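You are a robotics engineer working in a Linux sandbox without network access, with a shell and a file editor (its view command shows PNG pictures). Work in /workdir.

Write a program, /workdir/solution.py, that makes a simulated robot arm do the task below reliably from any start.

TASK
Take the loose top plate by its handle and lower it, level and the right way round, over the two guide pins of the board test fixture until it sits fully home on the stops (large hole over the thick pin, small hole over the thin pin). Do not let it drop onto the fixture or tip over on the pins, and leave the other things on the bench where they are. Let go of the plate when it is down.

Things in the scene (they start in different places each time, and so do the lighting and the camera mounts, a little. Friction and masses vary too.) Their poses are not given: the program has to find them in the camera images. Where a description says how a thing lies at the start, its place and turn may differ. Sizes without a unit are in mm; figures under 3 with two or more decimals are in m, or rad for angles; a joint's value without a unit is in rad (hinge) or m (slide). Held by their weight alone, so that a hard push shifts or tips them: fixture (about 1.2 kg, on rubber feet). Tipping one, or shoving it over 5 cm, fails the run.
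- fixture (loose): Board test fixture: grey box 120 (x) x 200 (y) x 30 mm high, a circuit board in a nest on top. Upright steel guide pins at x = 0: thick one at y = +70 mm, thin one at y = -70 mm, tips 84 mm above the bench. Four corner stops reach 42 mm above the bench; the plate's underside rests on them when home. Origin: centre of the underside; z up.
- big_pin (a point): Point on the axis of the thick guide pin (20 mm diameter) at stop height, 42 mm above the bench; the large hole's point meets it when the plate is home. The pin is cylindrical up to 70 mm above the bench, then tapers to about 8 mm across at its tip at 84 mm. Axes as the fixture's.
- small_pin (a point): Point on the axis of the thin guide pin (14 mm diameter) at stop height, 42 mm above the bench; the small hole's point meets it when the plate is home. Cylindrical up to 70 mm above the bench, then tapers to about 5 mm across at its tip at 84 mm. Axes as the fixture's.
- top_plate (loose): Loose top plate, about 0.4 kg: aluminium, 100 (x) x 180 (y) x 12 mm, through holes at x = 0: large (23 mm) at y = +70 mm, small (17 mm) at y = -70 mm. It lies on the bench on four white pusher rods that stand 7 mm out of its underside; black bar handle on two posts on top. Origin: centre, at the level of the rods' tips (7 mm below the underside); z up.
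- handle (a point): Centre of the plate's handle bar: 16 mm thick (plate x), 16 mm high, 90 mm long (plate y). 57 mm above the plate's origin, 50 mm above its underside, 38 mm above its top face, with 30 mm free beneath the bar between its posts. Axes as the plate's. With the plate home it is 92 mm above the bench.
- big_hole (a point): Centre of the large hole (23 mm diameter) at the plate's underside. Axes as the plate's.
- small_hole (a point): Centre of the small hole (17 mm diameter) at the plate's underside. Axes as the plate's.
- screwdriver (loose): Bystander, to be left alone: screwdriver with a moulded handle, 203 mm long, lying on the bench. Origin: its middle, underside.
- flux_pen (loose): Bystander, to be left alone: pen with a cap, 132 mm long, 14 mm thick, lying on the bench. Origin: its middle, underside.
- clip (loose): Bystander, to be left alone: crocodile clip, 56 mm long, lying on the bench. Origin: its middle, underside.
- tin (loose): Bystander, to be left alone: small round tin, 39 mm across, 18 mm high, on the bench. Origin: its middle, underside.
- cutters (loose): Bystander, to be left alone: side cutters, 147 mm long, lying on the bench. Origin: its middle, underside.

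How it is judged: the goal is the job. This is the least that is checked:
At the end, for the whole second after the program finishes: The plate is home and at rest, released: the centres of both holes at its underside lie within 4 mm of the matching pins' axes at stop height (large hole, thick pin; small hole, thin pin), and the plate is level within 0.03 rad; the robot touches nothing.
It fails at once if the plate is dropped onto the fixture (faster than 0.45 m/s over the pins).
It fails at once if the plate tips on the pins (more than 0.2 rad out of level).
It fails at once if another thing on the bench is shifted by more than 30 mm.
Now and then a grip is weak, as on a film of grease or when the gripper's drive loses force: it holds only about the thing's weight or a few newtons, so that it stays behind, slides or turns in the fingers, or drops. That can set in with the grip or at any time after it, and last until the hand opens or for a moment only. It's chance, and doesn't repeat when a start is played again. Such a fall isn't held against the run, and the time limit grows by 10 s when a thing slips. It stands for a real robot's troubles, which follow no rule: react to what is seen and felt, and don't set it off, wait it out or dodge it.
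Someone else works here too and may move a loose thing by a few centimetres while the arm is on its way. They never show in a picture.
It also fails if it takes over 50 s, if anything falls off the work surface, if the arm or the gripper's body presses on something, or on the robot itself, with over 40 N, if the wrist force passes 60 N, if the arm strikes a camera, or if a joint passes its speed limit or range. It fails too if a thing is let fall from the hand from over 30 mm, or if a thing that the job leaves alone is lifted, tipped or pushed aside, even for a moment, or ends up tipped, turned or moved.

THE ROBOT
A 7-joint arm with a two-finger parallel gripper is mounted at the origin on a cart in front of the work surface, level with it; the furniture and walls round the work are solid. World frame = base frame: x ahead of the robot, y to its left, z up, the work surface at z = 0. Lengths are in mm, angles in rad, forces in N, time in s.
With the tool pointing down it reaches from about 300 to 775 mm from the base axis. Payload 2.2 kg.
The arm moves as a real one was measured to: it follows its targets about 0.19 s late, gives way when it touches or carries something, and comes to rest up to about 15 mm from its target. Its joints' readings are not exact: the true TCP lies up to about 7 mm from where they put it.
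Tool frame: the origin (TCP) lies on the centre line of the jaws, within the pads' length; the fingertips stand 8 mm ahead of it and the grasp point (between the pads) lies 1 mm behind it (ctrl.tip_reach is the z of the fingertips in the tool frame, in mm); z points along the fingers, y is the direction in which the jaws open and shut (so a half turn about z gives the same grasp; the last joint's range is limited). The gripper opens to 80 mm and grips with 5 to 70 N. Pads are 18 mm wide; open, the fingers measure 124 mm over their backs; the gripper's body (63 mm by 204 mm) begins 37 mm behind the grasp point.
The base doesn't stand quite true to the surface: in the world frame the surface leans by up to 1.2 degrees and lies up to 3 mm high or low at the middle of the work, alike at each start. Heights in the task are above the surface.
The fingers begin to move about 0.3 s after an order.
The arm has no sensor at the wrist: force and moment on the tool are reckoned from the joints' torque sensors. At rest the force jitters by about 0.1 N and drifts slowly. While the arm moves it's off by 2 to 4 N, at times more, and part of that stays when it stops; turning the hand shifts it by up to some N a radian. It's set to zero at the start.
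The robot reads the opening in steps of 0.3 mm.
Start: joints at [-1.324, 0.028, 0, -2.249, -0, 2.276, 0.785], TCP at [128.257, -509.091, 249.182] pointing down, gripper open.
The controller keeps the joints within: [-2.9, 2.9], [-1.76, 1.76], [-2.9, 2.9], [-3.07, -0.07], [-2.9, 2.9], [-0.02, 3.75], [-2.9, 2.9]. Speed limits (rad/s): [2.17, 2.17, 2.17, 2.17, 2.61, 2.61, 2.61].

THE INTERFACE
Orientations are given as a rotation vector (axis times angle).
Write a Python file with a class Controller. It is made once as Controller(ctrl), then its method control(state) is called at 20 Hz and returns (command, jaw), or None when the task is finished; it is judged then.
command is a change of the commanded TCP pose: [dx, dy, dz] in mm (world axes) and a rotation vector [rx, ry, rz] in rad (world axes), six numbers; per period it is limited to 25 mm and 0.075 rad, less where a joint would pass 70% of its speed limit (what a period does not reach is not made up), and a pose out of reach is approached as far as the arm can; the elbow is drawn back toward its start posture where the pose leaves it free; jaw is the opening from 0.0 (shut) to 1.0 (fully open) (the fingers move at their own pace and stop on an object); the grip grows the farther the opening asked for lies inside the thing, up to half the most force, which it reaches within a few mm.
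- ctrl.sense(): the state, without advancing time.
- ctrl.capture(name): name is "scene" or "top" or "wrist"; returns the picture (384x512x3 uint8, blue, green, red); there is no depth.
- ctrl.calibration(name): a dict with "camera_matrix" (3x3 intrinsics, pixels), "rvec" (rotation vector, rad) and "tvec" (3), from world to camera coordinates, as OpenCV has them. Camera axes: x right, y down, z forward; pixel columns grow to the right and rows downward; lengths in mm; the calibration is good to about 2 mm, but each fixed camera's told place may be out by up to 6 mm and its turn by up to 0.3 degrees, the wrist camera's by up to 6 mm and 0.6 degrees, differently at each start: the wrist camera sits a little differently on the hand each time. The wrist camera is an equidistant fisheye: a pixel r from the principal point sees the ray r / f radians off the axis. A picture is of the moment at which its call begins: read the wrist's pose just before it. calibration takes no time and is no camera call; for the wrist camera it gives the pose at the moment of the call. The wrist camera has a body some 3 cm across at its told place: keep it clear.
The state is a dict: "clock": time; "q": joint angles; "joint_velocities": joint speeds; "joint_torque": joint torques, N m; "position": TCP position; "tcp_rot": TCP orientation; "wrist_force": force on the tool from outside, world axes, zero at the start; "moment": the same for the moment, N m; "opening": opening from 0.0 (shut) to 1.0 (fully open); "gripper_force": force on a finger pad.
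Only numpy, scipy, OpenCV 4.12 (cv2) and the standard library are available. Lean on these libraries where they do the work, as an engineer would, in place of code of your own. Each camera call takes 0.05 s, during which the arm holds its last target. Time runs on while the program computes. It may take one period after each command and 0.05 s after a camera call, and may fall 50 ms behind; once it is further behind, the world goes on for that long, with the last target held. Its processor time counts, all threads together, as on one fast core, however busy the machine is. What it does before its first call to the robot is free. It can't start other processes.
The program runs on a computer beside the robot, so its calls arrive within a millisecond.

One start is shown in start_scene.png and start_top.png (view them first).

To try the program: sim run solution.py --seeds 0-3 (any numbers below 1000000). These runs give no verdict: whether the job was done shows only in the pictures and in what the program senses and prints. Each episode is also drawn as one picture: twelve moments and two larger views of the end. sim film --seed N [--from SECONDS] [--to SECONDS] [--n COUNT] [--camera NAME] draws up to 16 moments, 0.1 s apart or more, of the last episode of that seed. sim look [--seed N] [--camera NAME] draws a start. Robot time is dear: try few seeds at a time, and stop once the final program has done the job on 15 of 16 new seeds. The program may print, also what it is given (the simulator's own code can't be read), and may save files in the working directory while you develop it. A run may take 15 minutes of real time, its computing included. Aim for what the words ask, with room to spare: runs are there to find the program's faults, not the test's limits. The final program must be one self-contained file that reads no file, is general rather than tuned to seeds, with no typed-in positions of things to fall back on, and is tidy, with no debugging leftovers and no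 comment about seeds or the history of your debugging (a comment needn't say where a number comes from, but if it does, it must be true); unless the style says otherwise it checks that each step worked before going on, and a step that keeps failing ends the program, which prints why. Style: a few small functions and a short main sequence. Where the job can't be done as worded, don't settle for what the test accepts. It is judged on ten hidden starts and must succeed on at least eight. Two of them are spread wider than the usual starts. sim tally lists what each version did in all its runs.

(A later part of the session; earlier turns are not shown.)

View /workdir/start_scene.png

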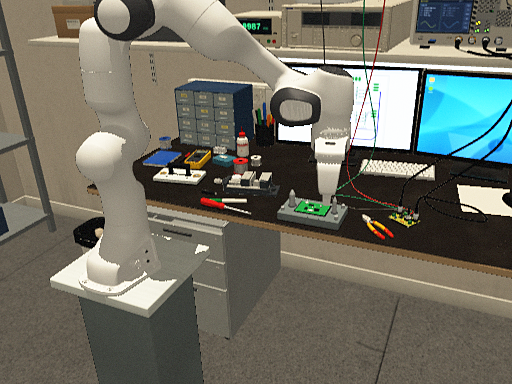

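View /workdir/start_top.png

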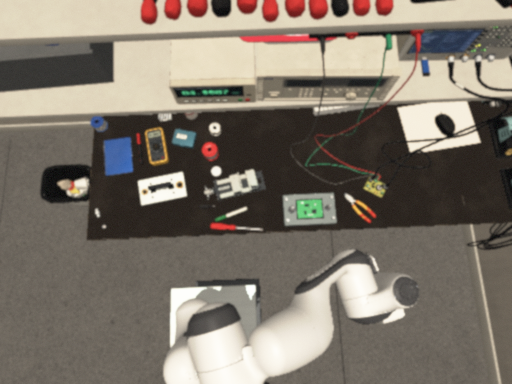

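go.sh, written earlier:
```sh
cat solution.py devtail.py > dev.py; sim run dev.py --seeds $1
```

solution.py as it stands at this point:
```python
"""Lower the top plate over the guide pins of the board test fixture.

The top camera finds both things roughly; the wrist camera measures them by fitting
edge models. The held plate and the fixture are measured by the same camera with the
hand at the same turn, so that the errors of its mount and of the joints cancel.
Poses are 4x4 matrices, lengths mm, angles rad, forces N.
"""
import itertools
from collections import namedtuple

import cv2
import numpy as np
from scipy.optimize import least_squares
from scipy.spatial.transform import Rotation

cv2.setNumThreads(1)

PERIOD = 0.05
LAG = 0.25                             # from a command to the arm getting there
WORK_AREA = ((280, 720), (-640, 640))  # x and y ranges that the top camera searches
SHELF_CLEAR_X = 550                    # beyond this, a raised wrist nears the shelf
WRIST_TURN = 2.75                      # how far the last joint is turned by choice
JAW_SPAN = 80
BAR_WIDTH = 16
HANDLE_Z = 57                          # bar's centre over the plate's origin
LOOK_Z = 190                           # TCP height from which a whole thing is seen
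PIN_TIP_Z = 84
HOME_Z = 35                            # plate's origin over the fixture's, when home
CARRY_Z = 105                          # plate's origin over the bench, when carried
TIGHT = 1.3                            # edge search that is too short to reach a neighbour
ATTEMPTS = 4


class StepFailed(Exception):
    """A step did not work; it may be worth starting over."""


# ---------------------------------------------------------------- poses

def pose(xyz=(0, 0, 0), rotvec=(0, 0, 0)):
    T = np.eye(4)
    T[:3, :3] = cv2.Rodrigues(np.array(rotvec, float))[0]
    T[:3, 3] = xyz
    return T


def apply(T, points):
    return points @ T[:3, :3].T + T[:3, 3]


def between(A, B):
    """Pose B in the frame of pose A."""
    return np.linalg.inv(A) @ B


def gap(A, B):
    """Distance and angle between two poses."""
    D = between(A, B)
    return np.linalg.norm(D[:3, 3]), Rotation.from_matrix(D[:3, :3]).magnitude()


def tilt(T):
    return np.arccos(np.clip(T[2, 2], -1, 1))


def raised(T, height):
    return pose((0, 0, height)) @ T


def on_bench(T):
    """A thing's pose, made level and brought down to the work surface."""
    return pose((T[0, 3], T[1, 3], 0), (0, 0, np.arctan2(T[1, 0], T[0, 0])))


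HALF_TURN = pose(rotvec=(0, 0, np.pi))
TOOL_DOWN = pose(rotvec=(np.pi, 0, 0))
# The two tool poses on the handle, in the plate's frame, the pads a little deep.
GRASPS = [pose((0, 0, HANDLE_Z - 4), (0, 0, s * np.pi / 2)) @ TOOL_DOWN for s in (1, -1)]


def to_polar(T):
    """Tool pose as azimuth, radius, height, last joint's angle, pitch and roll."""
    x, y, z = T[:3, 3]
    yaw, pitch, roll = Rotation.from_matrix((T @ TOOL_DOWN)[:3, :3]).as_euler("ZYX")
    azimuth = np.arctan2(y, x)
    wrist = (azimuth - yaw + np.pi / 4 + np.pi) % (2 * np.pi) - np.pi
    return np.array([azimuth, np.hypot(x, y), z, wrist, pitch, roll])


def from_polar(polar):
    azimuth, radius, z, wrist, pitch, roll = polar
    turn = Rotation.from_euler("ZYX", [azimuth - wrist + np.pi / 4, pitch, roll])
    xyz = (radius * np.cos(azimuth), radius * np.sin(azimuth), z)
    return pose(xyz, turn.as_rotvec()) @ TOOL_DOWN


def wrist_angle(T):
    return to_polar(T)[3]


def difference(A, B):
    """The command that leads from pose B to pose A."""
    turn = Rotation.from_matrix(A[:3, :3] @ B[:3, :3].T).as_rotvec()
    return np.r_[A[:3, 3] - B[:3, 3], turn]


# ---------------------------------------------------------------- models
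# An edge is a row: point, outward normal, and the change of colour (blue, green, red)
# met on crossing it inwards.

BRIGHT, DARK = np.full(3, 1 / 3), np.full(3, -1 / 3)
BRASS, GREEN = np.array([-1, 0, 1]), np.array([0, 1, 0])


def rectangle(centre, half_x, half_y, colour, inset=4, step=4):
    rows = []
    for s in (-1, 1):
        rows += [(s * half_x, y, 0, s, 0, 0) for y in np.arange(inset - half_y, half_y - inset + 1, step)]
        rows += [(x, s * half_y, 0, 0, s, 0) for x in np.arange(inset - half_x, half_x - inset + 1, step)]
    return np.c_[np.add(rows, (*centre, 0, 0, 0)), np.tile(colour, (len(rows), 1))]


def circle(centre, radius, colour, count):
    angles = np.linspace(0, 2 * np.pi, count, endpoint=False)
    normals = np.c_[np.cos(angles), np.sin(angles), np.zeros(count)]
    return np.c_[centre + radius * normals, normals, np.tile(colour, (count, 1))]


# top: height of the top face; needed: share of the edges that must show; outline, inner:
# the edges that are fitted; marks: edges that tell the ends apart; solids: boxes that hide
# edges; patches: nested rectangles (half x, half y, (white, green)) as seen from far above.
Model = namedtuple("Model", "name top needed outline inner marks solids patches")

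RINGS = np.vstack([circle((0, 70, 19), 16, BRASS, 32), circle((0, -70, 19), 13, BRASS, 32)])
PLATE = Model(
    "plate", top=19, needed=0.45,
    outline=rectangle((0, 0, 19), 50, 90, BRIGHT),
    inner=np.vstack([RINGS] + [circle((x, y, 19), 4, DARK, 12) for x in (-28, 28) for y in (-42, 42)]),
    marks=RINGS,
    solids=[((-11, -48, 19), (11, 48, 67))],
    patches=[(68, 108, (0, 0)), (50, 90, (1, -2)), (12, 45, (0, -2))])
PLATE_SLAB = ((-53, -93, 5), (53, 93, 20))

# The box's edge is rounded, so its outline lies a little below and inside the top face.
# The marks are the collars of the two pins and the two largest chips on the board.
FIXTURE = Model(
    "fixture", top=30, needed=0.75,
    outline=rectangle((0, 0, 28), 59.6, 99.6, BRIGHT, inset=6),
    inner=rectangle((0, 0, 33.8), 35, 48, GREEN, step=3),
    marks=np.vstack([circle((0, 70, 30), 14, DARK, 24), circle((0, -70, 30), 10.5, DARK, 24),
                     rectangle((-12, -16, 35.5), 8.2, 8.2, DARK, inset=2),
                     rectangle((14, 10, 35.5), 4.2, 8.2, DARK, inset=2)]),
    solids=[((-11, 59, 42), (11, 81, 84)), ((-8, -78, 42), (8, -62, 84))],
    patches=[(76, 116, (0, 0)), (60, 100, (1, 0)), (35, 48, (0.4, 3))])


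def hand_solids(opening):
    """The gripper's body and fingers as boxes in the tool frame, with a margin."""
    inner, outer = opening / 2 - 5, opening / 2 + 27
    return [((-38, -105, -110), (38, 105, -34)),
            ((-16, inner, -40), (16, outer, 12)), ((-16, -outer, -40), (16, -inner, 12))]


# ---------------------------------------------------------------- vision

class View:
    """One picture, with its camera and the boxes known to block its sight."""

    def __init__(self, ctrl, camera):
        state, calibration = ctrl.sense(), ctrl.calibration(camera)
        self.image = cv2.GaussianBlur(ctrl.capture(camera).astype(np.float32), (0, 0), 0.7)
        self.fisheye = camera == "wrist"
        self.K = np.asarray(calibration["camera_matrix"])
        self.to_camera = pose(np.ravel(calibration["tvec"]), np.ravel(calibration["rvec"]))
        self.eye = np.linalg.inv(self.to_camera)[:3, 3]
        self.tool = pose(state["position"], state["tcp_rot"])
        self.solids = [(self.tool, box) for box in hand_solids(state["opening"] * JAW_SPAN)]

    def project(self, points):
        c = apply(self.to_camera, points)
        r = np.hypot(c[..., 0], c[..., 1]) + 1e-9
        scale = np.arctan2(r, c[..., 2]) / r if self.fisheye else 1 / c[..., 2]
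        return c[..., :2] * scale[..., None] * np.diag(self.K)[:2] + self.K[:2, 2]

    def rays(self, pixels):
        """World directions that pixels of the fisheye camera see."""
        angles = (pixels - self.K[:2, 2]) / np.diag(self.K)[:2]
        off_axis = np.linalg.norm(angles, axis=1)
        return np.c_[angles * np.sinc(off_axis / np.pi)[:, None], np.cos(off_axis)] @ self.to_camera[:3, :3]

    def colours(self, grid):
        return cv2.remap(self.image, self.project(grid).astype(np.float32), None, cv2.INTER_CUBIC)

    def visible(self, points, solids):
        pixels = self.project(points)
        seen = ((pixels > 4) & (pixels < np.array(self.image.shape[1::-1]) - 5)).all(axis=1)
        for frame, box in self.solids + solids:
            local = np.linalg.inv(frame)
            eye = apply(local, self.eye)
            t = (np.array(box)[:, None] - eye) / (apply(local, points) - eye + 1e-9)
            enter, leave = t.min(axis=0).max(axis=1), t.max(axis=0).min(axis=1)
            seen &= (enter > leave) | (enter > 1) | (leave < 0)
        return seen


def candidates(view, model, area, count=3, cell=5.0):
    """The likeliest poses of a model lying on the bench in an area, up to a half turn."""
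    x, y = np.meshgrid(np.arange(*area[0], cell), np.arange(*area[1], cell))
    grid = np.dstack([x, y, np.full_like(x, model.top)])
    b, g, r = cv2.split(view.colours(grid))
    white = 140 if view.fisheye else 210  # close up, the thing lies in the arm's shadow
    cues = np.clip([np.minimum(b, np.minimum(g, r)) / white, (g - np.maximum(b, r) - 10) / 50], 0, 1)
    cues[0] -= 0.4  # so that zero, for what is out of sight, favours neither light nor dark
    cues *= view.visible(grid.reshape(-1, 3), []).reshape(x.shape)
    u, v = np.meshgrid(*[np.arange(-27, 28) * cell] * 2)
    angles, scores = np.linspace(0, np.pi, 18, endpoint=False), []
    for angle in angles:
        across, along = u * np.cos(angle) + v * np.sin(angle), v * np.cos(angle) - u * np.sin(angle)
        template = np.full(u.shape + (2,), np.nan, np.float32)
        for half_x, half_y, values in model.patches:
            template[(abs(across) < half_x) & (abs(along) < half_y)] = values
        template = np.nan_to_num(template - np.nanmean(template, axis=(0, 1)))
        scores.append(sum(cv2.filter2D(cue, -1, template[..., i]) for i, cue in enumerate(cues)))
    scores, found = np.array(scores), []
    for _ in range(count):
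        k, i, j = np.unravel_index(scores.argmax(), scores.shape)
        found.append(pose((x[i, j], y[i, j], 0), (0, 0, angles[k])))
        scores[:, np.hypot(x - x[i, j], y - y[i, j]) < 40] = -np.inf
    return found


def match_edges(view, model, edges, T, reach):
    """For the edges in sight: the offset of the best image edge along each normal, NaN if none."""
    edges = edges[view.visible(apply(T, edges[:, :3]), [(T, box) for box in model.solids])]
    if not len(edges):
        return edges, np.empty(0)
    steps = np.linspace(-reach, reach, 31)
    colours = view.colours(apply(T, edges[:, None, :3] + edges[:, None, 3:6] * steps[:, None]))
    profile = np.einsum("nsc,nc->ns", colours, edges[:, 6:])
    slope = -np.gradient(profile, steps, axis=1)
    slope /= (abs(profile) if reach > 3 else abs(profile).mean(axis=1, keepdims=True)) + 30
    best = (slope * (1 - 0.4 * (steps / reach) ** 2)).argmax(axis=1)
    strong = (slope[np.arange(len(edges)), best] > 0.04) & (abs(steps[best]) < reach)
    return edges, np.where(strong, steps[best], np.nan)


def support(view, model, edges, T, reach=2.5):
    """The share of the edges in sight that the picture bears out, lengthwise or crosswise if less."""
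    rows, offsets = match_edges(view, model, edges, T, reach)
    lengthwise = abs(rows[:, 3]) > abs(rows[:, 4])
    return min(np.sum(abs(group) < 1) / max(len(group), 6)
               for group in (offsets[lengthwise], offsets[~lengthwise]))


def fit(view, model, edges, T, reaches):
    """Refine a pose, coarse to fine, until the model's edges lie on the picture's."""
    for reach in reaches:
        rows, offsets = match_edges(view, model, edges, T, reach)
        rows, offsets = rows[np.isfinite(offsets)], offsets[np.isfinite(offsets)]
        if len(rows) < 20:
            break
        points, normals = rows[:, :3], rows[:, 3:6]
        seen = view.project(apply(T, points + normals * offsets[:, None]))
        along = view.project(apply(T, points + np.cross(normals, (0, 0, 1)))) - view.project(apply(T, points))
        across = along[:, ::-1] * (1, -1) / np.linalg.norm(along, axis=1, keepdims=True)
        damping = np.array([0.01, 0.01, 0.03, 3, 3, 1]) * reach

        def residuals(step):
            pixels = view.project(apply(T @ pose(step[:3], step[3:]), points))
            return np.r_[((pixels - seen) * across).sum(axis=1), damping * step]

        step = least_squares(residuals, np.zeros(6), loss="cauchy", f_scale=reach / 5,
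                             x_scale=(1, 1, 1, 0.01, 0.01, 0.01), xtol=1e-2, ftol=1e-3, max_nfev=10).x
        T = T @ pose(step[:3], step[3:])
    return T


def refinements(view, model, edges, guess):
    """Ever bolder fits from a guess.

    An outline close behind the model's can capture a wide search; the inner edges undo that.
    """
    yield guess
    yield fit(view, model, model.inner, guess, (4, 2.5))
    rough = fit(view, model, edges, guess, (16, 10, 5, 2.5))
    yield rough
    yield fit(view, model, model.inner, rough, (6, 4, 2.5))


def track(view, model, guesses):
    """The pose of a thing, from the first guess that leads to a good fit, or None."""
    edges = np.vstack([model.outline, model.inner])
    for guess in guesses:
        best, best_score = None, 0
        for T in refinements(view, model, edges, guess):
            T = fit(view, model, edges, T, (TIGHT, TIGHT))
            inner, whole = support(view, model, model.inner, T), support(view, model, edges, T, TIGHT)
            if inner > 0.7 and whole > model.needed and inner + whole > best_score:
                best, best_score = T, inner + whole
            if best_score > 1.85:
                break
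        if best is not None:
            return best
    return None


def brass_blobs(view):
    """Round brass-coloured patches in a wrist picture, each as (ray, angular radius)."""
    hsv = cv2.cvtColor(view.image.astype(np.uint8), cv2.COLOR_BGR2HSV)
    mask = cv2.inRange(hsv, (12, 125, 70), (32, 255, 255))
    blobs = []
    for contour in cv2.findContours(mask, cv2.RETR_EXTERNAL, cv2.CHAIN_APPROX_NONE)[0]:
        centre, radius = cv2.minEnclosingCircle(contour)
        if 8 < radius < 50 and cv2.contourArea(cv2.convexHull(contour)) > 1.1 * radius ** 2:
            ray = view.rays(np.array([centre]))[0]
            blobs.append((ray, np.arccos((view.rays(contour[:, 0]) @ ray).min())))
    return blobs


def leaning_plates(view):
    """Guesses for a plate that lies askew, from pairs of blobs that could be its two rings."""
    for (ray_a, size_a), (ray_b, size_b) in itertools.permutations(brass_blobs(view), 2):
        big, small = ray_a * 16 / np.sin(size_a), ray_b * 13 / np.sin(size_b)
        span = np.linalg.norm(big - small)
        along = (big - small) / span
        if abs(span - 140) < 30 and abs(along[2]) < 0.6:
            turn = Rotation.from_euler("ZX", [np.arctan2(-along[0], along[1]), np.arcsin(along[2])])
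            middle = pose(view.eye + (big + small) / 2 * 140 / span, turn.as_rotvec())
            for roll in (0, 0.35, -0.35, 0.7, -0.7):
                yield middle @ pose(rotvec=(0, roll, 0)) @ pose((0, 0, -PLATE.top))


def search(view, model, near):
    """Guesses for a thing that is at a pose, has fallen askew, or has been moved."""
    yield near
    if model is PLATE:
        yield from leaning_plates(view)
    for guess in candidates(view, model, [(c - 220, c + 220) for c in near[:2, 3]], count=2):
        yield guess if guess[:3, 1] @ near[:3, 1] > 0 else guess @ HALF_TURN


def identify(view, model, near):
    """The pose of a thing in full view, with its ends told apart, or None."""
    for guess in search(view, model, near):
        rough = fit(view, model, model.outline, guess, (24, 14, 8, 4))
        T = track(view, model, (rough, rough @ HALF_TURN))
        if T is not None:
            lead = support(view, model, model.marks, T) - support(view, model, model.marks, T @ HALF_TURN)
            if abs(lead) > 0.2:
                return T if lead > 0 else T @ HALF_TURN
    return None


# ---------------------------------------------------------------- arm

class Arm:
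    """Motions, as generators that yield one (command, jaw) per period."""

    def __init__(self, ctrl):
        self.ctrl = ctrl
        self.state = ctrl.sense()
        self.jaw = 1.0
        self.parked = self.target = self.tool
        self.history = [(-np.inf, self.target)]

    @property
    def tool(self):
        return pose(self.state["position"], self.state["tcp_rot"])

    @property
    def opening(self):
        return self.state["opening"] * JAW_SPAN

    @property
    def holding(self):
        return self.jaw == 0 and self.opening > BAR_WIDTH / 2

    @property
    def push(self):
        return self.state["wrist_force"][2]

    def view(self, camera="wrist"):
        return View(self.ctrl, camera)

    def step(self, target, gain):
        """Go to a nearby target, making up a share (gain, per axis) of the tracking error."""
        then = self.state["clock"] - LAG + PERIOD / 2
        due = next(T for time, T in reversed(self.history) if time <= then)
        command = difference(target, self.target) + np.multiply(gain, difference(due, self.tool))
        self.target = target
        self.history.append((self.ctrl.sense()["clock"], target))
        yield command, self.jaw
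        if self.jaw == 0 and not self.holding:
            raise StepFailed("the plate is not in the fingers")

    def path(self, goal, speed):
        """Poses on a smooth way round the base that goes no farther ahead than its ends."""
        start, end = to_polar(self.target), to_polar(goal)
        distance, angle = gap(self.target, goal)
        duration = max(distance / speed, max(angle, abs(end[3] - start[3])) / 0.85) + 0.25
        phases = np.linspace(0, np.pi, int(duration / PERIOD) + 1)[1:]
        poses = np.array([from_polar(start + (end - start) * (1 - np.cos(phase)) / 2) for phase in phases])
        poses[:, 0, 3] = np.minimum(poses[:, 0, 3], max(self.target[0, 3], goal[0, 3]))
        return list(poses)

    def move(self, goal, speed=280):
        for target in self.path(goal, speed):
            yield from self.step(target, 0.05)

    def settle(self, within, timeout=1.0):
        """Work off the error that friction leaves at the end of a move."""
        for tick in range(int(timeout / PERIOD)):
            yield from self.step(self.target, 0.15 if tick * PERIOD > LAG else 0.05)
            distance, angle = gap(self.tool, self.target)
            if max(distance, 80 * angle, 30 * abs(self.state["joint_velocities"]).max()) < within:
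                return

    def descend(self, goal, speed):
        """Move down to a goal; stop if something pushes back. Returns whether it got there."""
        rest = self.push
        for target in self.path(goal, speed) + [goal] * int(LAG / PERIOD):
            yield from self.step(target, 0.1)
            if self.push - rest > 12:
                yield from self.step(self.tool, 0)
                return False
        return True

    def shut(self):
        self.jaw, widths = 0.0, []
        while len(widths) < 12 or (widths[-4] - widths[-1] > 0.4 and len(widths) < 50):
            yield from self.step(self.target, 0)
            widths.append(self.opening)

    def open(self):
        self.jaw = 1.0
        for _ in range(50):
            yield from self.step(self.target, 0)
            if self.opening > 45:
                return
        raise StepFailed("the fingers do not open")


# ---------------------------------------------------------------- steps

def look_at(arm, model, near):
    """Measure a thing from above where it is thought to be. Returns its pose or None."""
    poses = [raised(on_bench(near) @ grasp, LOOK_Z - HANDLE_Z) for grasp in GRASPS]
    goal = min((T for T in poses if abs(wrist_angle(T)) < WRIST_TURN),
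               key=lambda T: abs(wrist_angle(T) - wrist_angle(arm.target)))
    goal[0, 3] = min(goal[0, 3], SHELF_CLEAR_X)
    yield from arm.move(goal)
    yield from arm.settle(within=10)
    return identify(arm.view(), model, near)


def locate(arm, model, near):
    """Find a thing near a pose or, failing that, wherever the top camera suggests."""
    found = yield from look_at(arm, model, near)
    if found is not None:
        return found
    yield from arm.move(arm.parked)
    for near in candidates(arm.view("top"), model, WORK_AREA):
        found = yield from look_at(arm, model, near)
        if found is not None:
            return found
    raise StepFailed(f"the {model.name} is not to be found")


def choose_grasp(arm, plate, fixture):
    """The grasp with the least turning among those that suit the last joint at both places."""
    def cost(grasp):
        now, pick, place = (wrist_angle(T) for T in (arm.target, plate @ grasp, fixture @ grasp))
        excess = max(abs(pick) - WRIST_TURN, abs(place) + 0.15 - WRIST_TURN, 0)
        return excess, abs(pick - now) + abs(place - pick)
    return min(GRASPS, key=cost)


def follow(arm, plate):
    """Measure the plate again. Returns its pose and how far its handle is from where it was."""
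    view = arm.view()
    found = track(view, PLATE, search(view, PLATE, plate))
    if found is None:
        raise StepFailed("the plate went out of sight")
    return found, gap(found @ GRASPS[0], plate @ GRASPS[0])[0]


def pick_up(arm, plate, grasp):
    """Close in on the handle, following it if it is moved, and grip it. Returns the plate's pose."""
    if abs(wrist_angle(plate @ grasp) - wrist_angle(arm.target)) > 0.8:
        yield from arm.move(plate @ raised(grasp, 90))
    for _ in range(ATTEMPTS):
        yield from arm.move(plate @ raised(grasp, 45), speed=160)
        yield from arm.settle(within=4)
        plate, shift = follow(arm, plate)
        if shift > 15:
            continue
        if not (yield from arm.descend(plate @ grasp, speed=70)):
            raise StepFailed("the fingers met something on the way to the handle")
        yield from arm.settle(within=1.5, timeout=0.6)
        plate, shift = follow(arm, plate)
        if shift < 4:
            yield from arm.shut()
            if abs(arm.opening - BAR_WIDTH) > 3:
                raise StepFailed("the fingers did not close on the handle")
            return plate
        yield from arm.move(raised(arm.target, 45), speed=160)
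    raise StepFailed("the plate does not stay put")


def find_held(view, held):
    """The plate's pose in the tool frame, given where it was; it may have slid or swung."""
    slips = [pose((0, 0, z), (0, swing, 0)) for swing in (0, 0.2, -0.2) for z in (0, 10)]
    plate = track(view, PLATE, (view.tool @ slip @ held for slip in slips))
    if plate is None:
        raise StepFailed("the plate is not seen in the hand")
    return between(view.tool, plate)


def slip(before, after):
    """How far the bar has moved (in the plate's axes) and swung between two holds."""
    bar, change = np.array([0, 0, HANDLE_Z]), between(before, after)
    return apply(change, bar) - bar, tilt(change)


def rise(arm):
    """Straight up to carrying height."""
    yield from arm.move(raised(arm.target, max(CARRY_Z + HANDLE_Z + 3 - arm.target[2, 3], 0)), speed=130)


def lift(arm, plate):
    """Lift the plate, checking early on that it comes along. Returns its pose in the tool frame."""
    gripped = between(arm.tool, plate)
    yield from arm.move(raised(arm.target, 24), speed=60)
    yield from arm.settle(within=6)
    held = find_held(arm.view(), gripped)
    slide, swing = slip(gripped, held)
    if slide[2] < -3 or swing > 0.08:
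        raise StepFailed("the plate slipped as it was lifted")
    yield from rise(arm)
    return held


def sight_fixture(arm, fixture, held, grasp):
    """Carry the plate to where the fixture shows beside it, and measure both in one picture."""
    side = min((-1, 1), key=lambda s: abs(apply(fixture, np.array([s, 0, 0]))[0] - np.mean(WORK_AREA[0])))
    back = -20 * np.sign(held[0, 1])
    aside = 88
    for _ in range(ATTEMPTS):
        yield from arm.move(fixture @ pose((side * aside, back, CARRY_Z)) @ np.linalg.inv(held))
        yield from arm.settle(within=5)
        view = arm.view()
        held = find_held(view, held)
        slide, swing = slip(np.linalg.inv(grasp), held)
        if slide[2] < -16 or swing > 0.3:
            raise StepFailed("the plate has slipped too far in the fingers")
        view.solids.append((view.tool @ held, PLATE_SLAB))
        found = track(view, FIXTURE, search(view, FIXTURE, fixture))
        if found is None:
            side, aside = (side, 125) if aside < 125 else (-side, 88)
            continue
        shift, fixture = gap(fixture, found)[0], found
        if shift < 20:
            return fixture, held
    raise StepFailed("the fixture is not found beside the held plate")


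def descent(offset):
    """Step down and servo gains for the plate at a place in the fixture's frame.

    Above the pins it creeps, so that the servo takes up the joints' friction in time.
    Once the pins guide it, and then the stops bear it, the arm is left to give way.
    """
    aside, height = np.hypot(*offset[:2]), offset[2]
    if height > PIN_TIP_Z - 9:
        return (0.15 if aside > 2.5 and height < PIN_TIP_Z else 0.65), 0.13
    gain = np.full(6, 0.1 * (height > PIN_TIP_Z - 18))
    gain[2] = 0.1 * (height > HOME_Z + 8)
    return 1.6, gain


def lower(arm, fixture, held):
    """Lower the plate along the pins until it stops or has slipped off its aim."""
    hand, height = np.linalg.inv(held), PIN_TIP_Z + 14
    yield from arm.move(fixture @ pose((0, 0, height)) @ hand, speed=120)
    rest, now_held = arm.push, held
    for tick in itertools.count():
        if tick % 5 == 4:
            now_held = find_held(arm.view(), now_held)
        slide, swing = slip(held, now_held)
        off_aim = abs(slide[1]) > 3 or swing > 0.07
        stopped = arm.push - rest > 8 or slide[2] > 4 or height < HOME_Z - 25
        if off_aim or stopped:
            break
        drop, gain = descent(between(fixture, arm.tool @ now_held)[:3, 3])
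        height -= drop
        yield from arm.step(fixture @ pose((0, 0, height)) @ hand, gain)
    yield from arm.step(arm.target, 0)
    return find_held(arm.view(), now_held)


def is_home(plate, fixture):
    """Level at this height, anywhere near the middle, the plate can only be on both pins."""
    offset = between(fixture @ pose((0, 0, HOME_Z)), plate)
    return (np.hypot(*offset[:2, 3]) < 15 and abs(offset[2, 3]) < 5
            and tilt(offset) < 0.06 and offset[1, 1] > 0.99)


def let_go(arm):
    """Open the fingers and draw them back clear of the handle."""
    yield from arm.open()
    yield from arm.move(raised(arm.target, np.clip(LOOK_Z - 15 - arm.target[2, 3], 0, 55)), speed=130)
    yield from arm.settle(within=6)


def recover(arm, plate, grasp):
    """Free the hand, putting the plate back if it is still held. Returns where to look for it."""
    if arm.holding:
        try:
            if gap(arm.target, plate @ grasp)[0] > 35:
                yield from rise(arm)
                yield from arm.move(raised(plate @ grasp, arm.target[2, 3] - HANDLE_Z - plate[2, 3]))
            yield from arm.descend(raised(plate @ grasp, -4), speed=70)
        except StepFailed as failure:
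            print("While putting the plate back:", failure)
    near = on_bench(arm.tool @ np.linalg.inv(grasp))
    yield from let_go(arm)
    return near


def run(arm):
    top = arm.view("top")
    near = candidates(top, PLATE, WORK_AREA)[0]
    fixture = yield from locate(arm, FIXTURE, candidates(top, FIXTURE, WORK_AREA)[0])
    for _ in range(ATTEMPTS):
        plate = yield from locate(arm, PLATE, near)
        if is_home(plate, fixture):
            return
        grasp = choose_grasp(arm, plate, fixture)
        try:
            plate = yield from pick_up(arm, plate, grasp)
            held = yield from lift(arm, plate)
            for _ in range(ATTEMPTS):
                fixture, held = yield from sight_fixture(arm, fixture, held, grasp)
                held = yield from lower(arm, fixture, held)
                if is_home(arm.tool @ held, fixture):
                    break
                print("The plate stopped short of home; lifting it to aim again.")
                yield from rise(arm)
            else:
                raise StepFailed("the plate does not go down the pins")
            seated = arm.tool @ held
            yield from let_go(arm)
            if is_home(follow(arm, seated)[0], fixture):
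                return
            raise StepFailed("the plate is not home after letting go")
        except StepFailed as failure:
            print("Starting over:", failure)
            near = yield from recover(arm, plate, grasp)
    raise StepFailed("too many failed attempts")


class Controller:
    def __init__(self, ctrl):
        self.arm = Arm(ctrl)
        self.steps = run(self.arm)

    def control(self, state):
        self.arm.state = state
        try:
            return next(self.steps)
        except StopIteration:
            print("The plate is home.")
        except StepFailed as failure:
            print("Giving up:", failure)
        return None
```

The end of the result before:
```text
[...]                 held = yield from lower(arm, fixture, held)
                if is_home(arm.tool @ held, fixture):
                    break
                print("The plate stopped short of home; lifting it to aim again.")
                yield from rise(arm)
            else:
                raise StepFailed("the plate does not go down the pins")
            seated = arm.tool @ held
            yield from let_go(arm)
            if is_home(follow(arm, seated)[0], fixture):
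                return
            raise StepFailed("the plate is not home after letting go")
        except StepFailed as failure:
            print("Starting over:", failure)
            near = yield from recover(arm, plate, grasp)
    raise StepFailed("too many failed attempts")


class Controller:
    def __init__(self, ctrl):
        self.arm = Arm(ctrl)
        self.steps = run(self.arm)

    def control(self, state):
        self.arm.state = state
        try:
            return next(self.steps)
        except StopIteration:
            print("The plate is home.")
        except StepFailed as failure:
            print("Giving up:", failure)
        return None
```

```bash
cd /workdir; python3 - <<'E'
s=open('solution.py').read()
def rep(a,b):
    global s
    assert s.count(a)==1,a
    s=s.replace(a,b)
rep("slips = [pose((0, 0, z)","moves = [pose((0, 0, z)")
rep("view.tool @ slip @ held for slip in slips","view.tool @ move @ held for move in moves")
rep('''    yield from arm.move(raised(arm.target, max(CARRY_Z + HANDLE_Z + 3 - arm.target[2, 3], 0)), speed=130)
''','''    yield from arm.move(raised(arm.target, max(CARRY_Z + HANDLE_Z + 3 - arm.target[2, 3], 0)), speed=130)
    yield from arm.settle(within=12, timeout=0.3)
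''')
rep('''    yield from arm.move(raised(arm.target, np.clip(LOOK_Z - 15 - arm.target[2, 3], 0, 55)), speed=130)
''','''    headroom = LOOK_Z - 15 - arm.target[2, 3]
    yield from arm.move(raised(arm.target, np.clip(headroom, 0, 55)), speed=130)
''')
rep('''def recover(''','''def release(arm, fixture, held):
    """Let go of the seated plate and check that it has stayed home."""
    plate = arm.tool @ held
    yield from let_go(arm)
    plate, _ = follow(arm, plate)
    if not is_home(plate, fixture):
        raise StepFailed("the plate is not home after letting go")


def recover(''')
i=s.index("                if is_home(arm.tool @ held");j=s.index("        except StepFailed as failure:\n            print(\"Starting")
s=s[:i]+'''                if is_home(arm.tool @ held, fixture):
                    return (yield from release(arm, fixture, held))
                print("The plate stopped short of home; lifting it to aim again.")
                yield from rise(arm)
            raise StepFailed("the plate does not go down the pins")
'''+s[j:]
rep("def run(arm):\n",'def run(arm):\n    """Find both things, pick up the plate, aim, lower and release; start over if a step fails."""\n')
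open('solution.py','w').write(s)
E
python3 -m pyflakes solution.py; wc -l solution.py; sim run solution.py --seeds 100-107
```

```text
681 solution.py
seed 100: ran (25.95 s, 0.1 s of it while the program computed)
  peaks (forces smoothed over 0.04 s; joint_speed as a share of its limit): {'wrist_N': 7.28, 'joint_speed': 0.46}
  printed:
    The plate is home.
seed 101: ran (24.87 s, 0.12 s of it while the program computed)
  peaks (forces smoothed over 0.04 s; joint_speed as a share of its limit): {'wrist_N': 5.96, 'joint_speed': 0.31}
  printed:
    The plate is home.
seed 102: ran (23.8 s)
  peaks (forces smoothed over 0.04 s; joint_speed as a share of its limit): {'wrist_N': 5.09, 'joint_speed': 0.41}; upsets: ['top_plate was moved 26 mm at 4.4 s']
  printed:
    The plate is home.
seed 103: ran (33.19 s, 0.99 s of it while the program computed)
  peaks (forces smoothed over 0.04 s; joint_speed as a share of its limit): {'wrist_N': 7.17, 'joint_speed': 0.3}; upsets: ['top_plate was moved 18 mm at 1.5 s']
  printed:
    Starting over: the plate is not in the fingers
    The plate is home.
seed 104: ran (23.1 s)
  peaks (forces smoothed over 0.04 s; joint_speed as a share of its limit): {'wrist_N': 6.3, 'joint_speed': 0.45}
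  printed:
    The plate is home.
seed 105: ran (22.45 s, 0.05 s of it while the program computed)
  peaks (forces smoothed over 0.04 s; joint_speed as a share of its limit): {'wrist_N': 5.61, 'joint_speed': 0.39}; upsets: ['top_plate was moved 29 mm at 3.8 s']
  printed:
    The plate is home.
seed 106: ran (27.9 s)
  peaks (forces smoothed over 0.04 s; joint_speed as a share of its limit): {'wrist_N': 5.54, 'joint_speed': 0.48}
  printed:
    The plate is home.
seed 107: ran (27.0 s)
  peaks (forces smoothed over 0.04 s; joint_speed as a share of its limit): {'wrist_N': 5.96, 'joint_speed': 0.47}
  printed:
    The plate is home.
seed 100 drawn, picture: /workdir/pics/film_36_100.png
seed 101 drawn, picture: /workdir/pics/film_36_101.png
seed 102 drawn, picture: /workdir/pics/film_36_102.png
seed 103 drawn, picture: /workdir/pics/film_36_103.png
seed 104 drawn, picture: /workdir/pics/film_36_104.png
seed 105 drawn, picture: /workdir/pics/film_36_105.png
seed 106 drawn, picture: /workdir/pics/film_36_106.png
seed 107 drawn, picture: /workdir/pics/film_36_107.png
8 run
```

```bash
cd /workdir; python3 -c "
import cv2,numpy as np
c=[cv2.resize(cv2.imread(f'pics/film_36_{s}.png')[675:],None,fx=.75,fy=.75,interpolation=cv2.INTER_AREA) for s in range(100,108)]
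cv2.imwrite('m.png',np.vstack([np.hstack(c[i:i+2]) for i in range(0,8,2)]))"; sim film --seed 103 --from 9 --to 24 --n 16 --camera wrist
```

View /workdir/m.png

```text
picture: /workdir/pics/part_0_103.png
```

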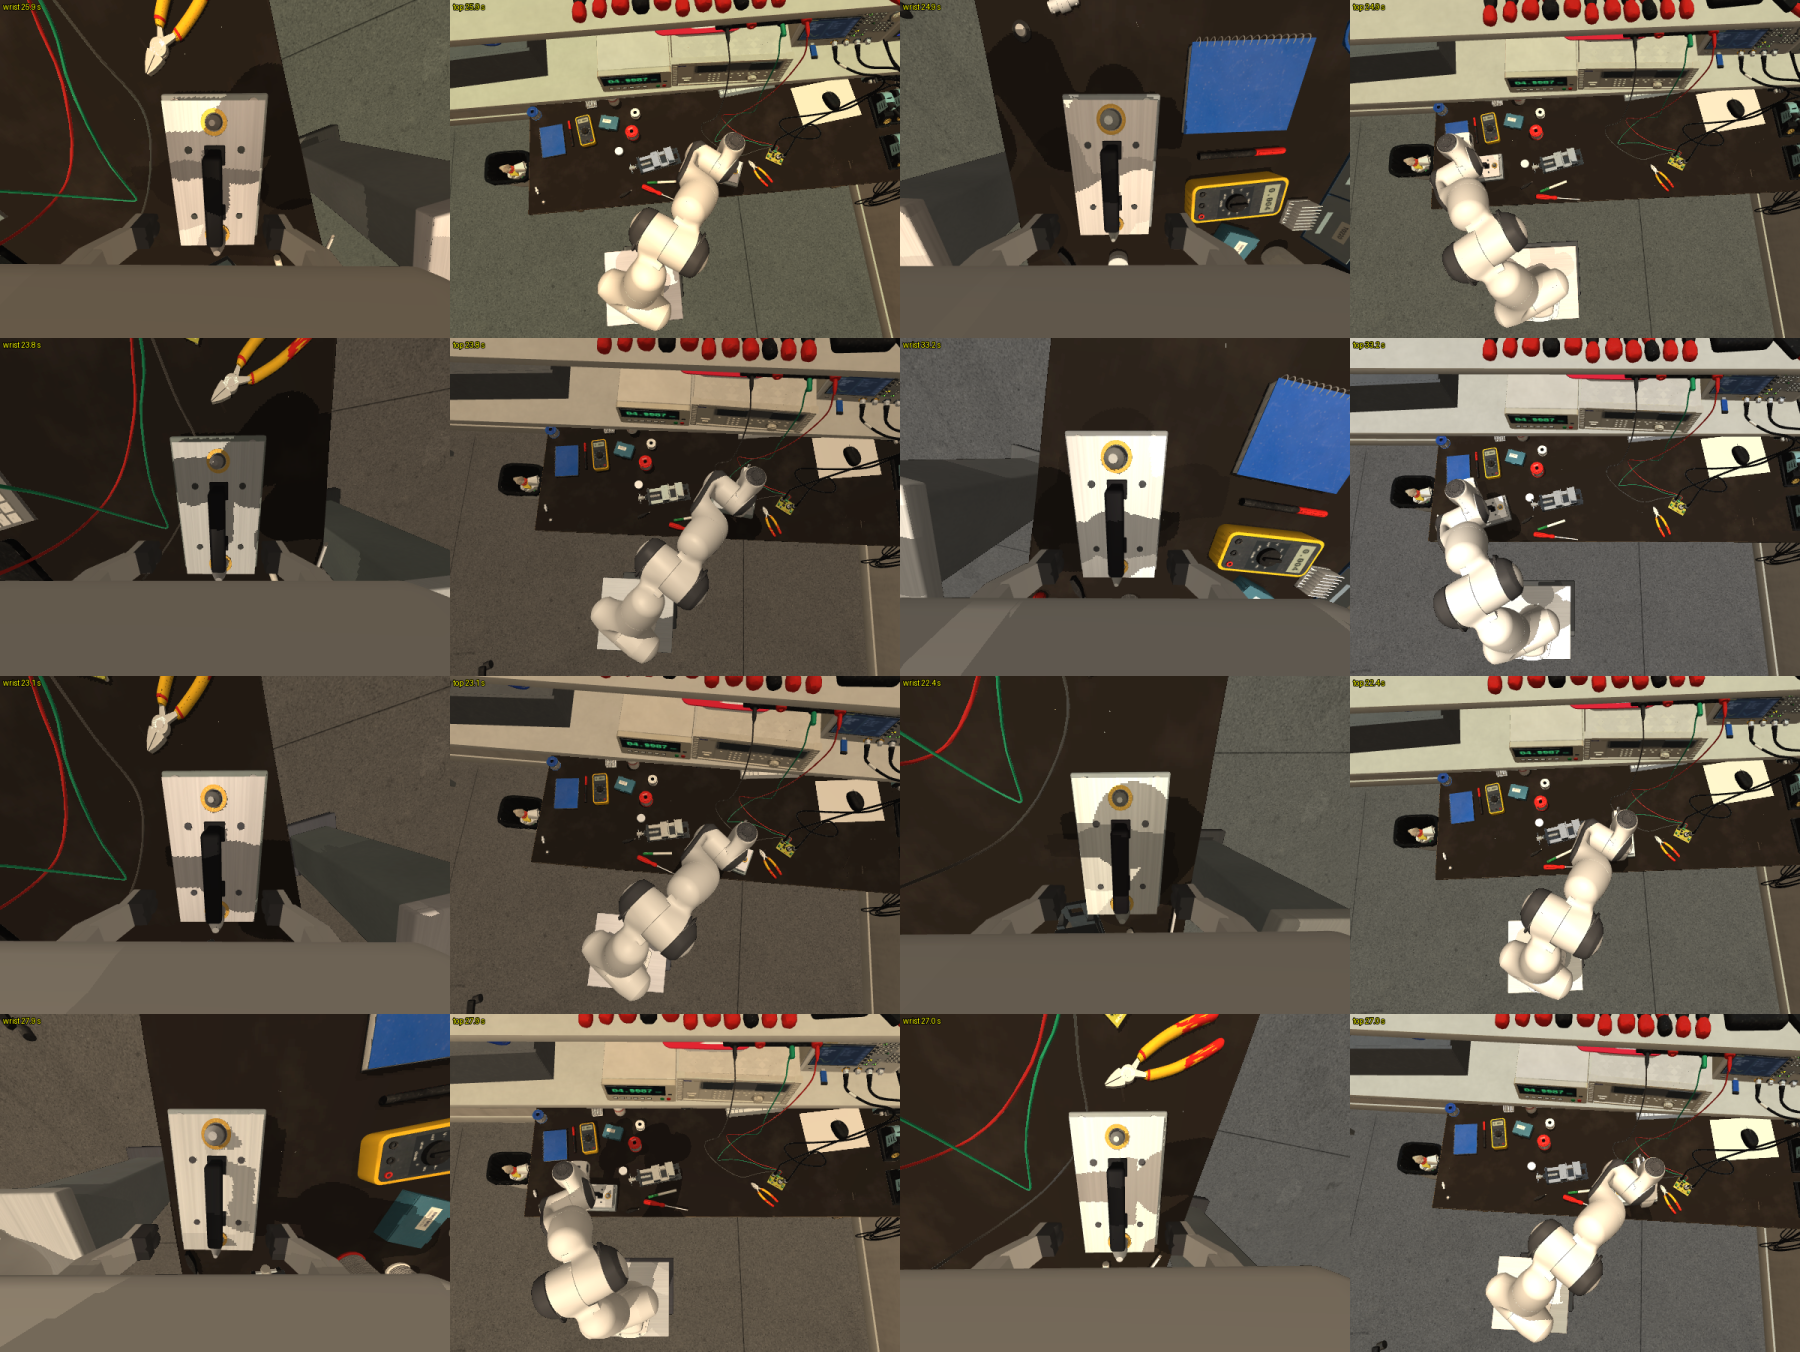

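View /workdir/pics/part_0_103.png

```bash
cd /workdir; sim run solution.py --seeds 108-115
```

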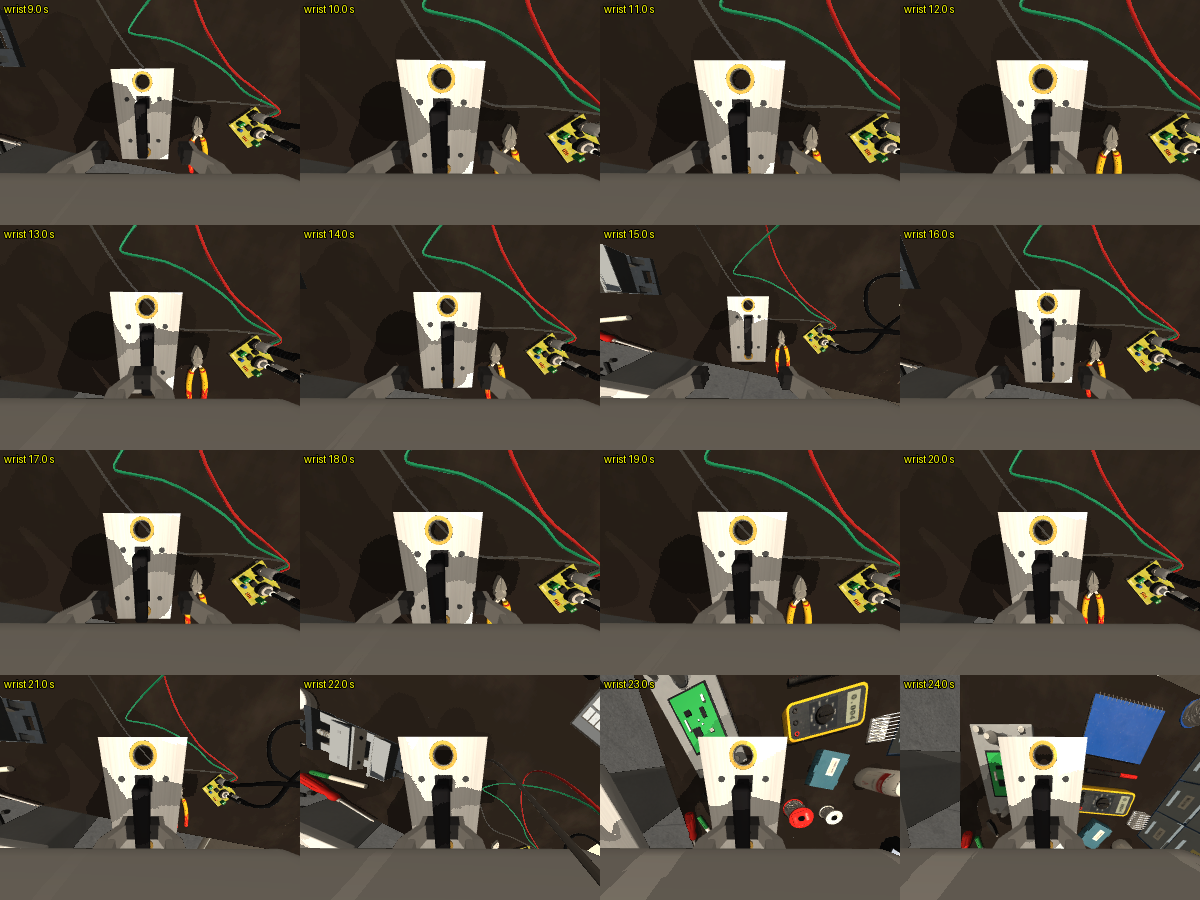

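```text
seed 108: ran (23.35 s)
  peaks (forces smoothed over 0.04 s; joint_speed as a share of its limit): {'wrist_N': 7.83, 'joint_speed': 0.42}; upsets: ['top_plate was moved 27 mm at 4.2 s']
  printed:
    The plate is home.
seed 109: ran (29.13 s, 0.13 s of it while the program computed)
  peaks (forces smoothed over 0.04 s; joint_speed as a share of its limit): {'wrist_N': 8.6, 'joint_speed': 0.48}
  printed:
    The plate is home.
seed 110: ran (24.26 s, 0.06 s of it while the program computed)
  peaks (forces smoothed over 0.04 s; joint_speed as a share of its limit): {'wrist_N': 5.44, 'joint_speed': 0.31}
  printed:
    The plate is home.
seed 111: ran (23.65 s)
  peaks (forces smoothed over 0.04 s; joint_speed as a share of its limit): {'wrist_N': 6.73, 'joint_speed': 0.52}
  printed:
    The plate is home.
seed 112: ran (23.15 s)
  peaks (forces smoothed over 0.04 s; joint_speed as a share of its limit): {'wrist_N': 7.12, 'joint_speed': 0.46}
  printed:
    The plate is home.
seed 113: ran (23.91 s, 0.06 s of it while the program computed)
  peaks (forces smoothed over 0.04 s; joint_speed as a share of its limit): {'wrist_N': 9.67, 'joint_speed': 0.53}
  printed:
    The plate is home.
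seed 114: ran (25.35 s)
  peaks (forces smoothed over 0.04 s; joint_speed as a share of its limit): {'wrist_N': 7.75, 'joint_speed': 0.48}
  printed:
    The plate is home.
seed 115: ran (26.5 s)
  peaks (forces smoothed over 0.04 s; joint_speed as a share of its limit): {'wrist_N': 8.73, 'joint_speed': 0.51}
  printed:
    The plate is home.
seed 108 drawn, picture: /workdir/pics/film_44_108.png
seed 109 drawn, picture: /workdir/pics/film_44_109.png
seed 110 drawn, picture: /workdir/pics/film_44_110.png
seed 111 drawn, picture: /workdir/pics/film_44_111.png
seed 112 drawn, picture: /workdir/pics/film_44_112.png
seed 113 drawn, picture: /workdir/pics/film_44_113.png
seed 114 drawn, picture: /workdir/pics/film_44_114.png
seed 115 drawn, picture: /workdir/pics/film_44_115.png
8 run
```

```bash
cd /workdir; python3 -c "
import cv2,numpy as np
c=[cv2.resize(cv2.imread(f'pics/film_44_{s}.png')[675:],None,fx=.75,fy=.75,interpolation=cv2.INTER_AREA) for s in range(108,116)]
cv2.imwrite('m.png',np.vstack([np.hstack(c[i:i+2]) for i in range(0,8,2)]))"; sim tally; mkdir -p dev; mv base.py c2.py cal.py dbg.* dev*.py explore.py inj?.py lim.py meas.py off.py plot.py probe.py replay.py show.py toptest*.py tr.py go.sh data m0.png m1.png dev/; ls; grep -n "open(\|seed\|pickle" solution.py
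```

View /workdir/m.png

```text
versions 1-2: 3 runs
version 3, dev.py: 2 runs, on seeds 0-1; peak wrist force 7 N, highest fall 0 mm, largest shift of a thing to be left alone 0 mm
version 4, lim.py: 1 runs, on seeds 2; peak wrist force 1 N, highest fall 0 mm, largest shift of a thing to be left alone 0 mm
version 5, dev.py: 4 runs, on seeds 2-5; peak wrist force 8 N, highest fall 0 mm, largest shift of a thing to be left alone 0 mm
version 6, dev.py: 4 runs, on seeds 2,6-8; peak wrist force 7 N, highest fall 0 mm, largest shift of a thing to be left alone 0 mm
version 7, dev.py: 6 runs, on seeds 9-14; peak wrist force 10 N, highest fall 0 mm, largest shift of a thing to be left alone 0 mm
version 8, devA.py: 1 runs, on seeds 15; peak wrist force 6 N, highest fall 0 mm, largest shift of a thing to be left alone 0 mm
version 9, devB.py: 2 runs, on seeds 16-17; peak wrist force 8 N, highest fall 44 mm, largest shift of a thing to be left alone 18 mm
version 10, devB.py: 1 runs, on seeds 18; peak wrist force 6 N, highest fall 30 mm, largest shift of a thing to be left alone 0 mm
version 11, devB.py: 2 runs, on seeds 19-20; peak wrist force 8 N, highest fall 54 mm, largest shift of a thing to be left alone 0 mm
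version 12, devB.py: 1 runs, on seeds 21; peak wrist force 10 N, highest fall 0 mm, largest shift of a thing to be left alone 0 mm
version 13, devB.py: 1 runs, on seeds 20; peak wrist force 12 N, highest fall 44 mm, largest shift of a thing to be left alone 0 mm
version 14, solution.py as it stands: 16 runs, on seeds 100-115; peak wrist force 10 N, highest fall 0 mm, largest shift of a thing to be left alone 0 mm
dev
m.png
pics
solution.py
start_scene.png
start_top.png
434:    def open(self):
611:    yield from arm.open()
```

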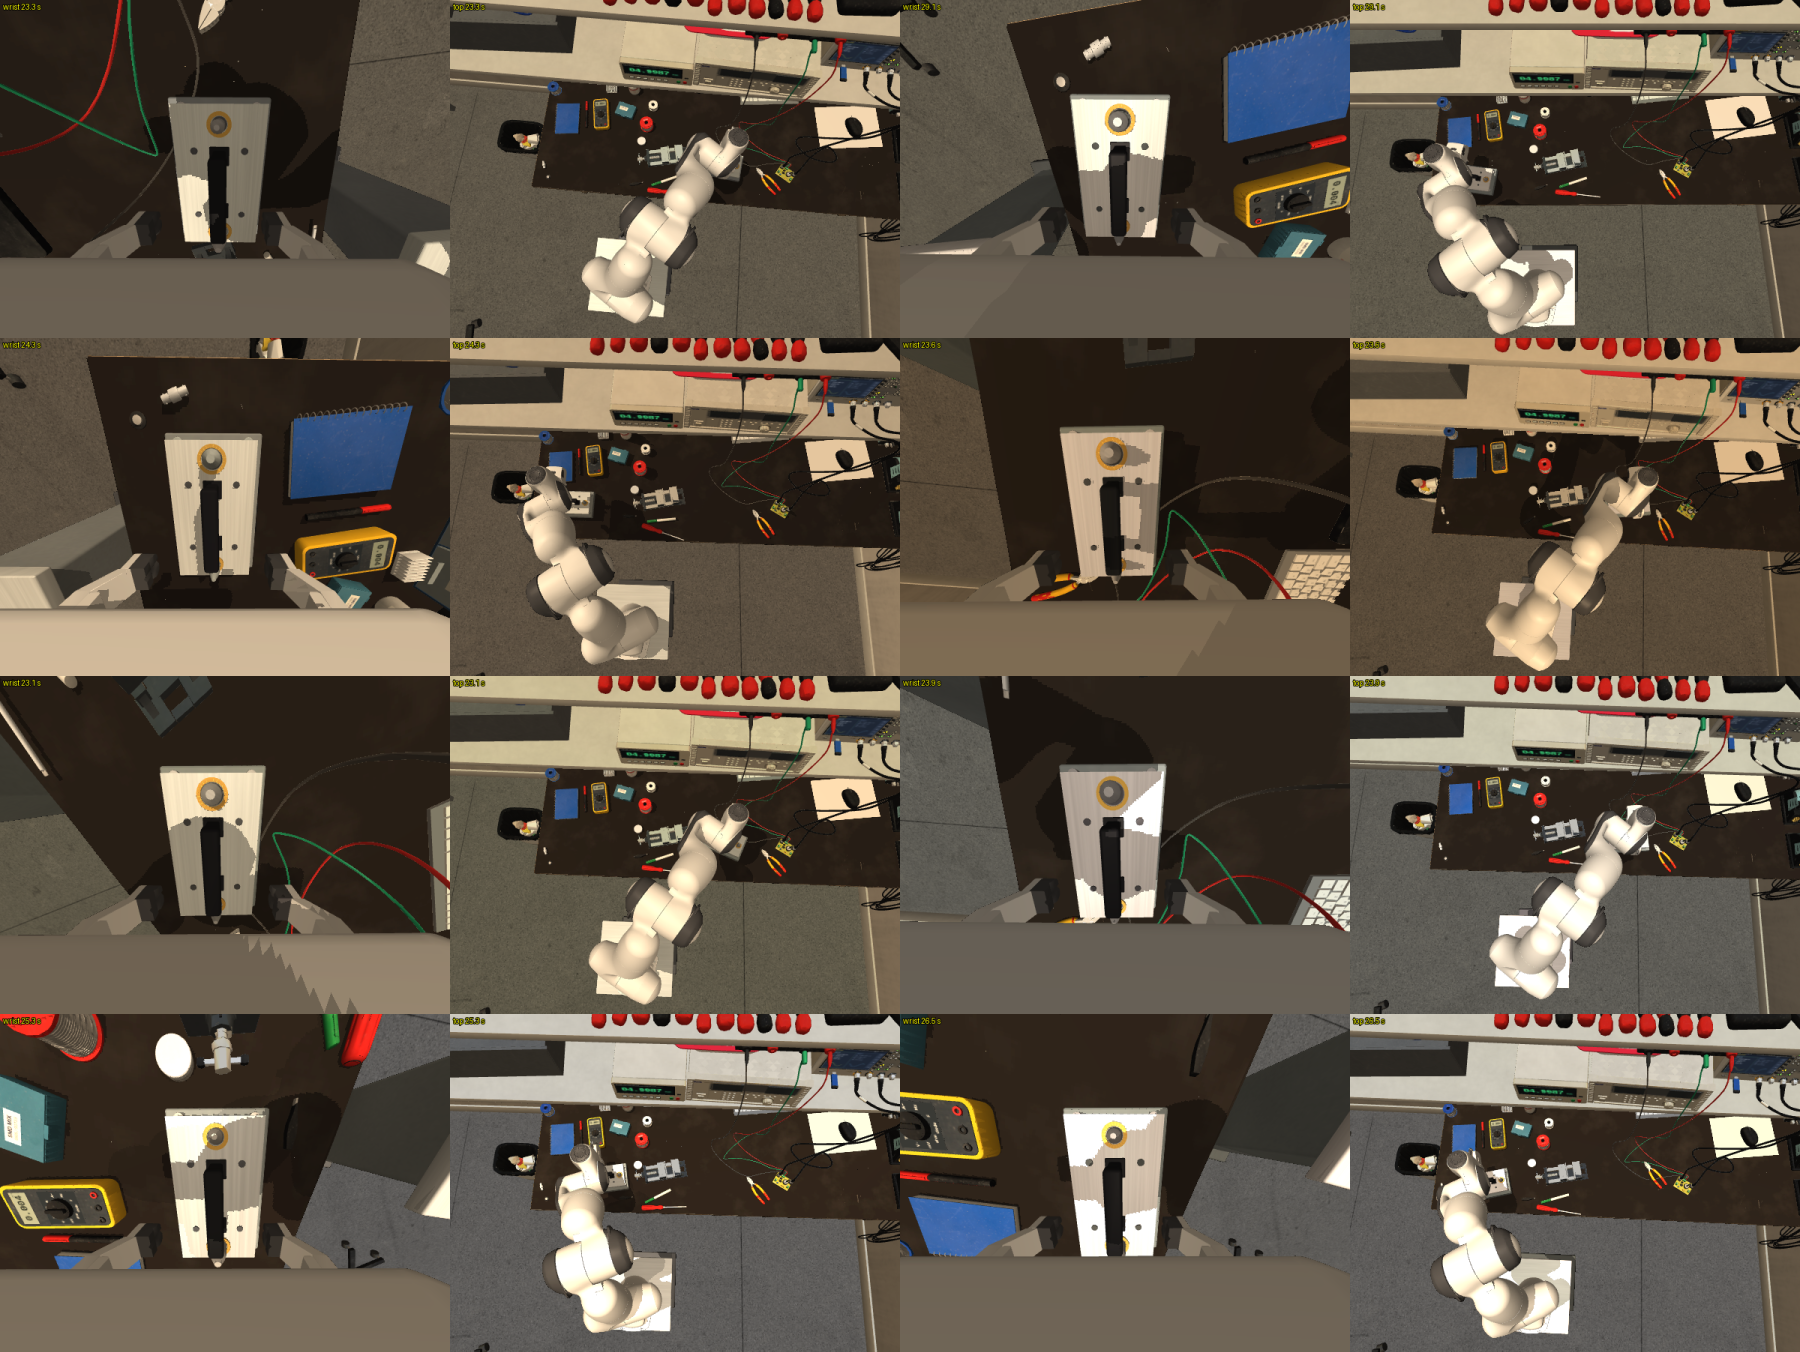

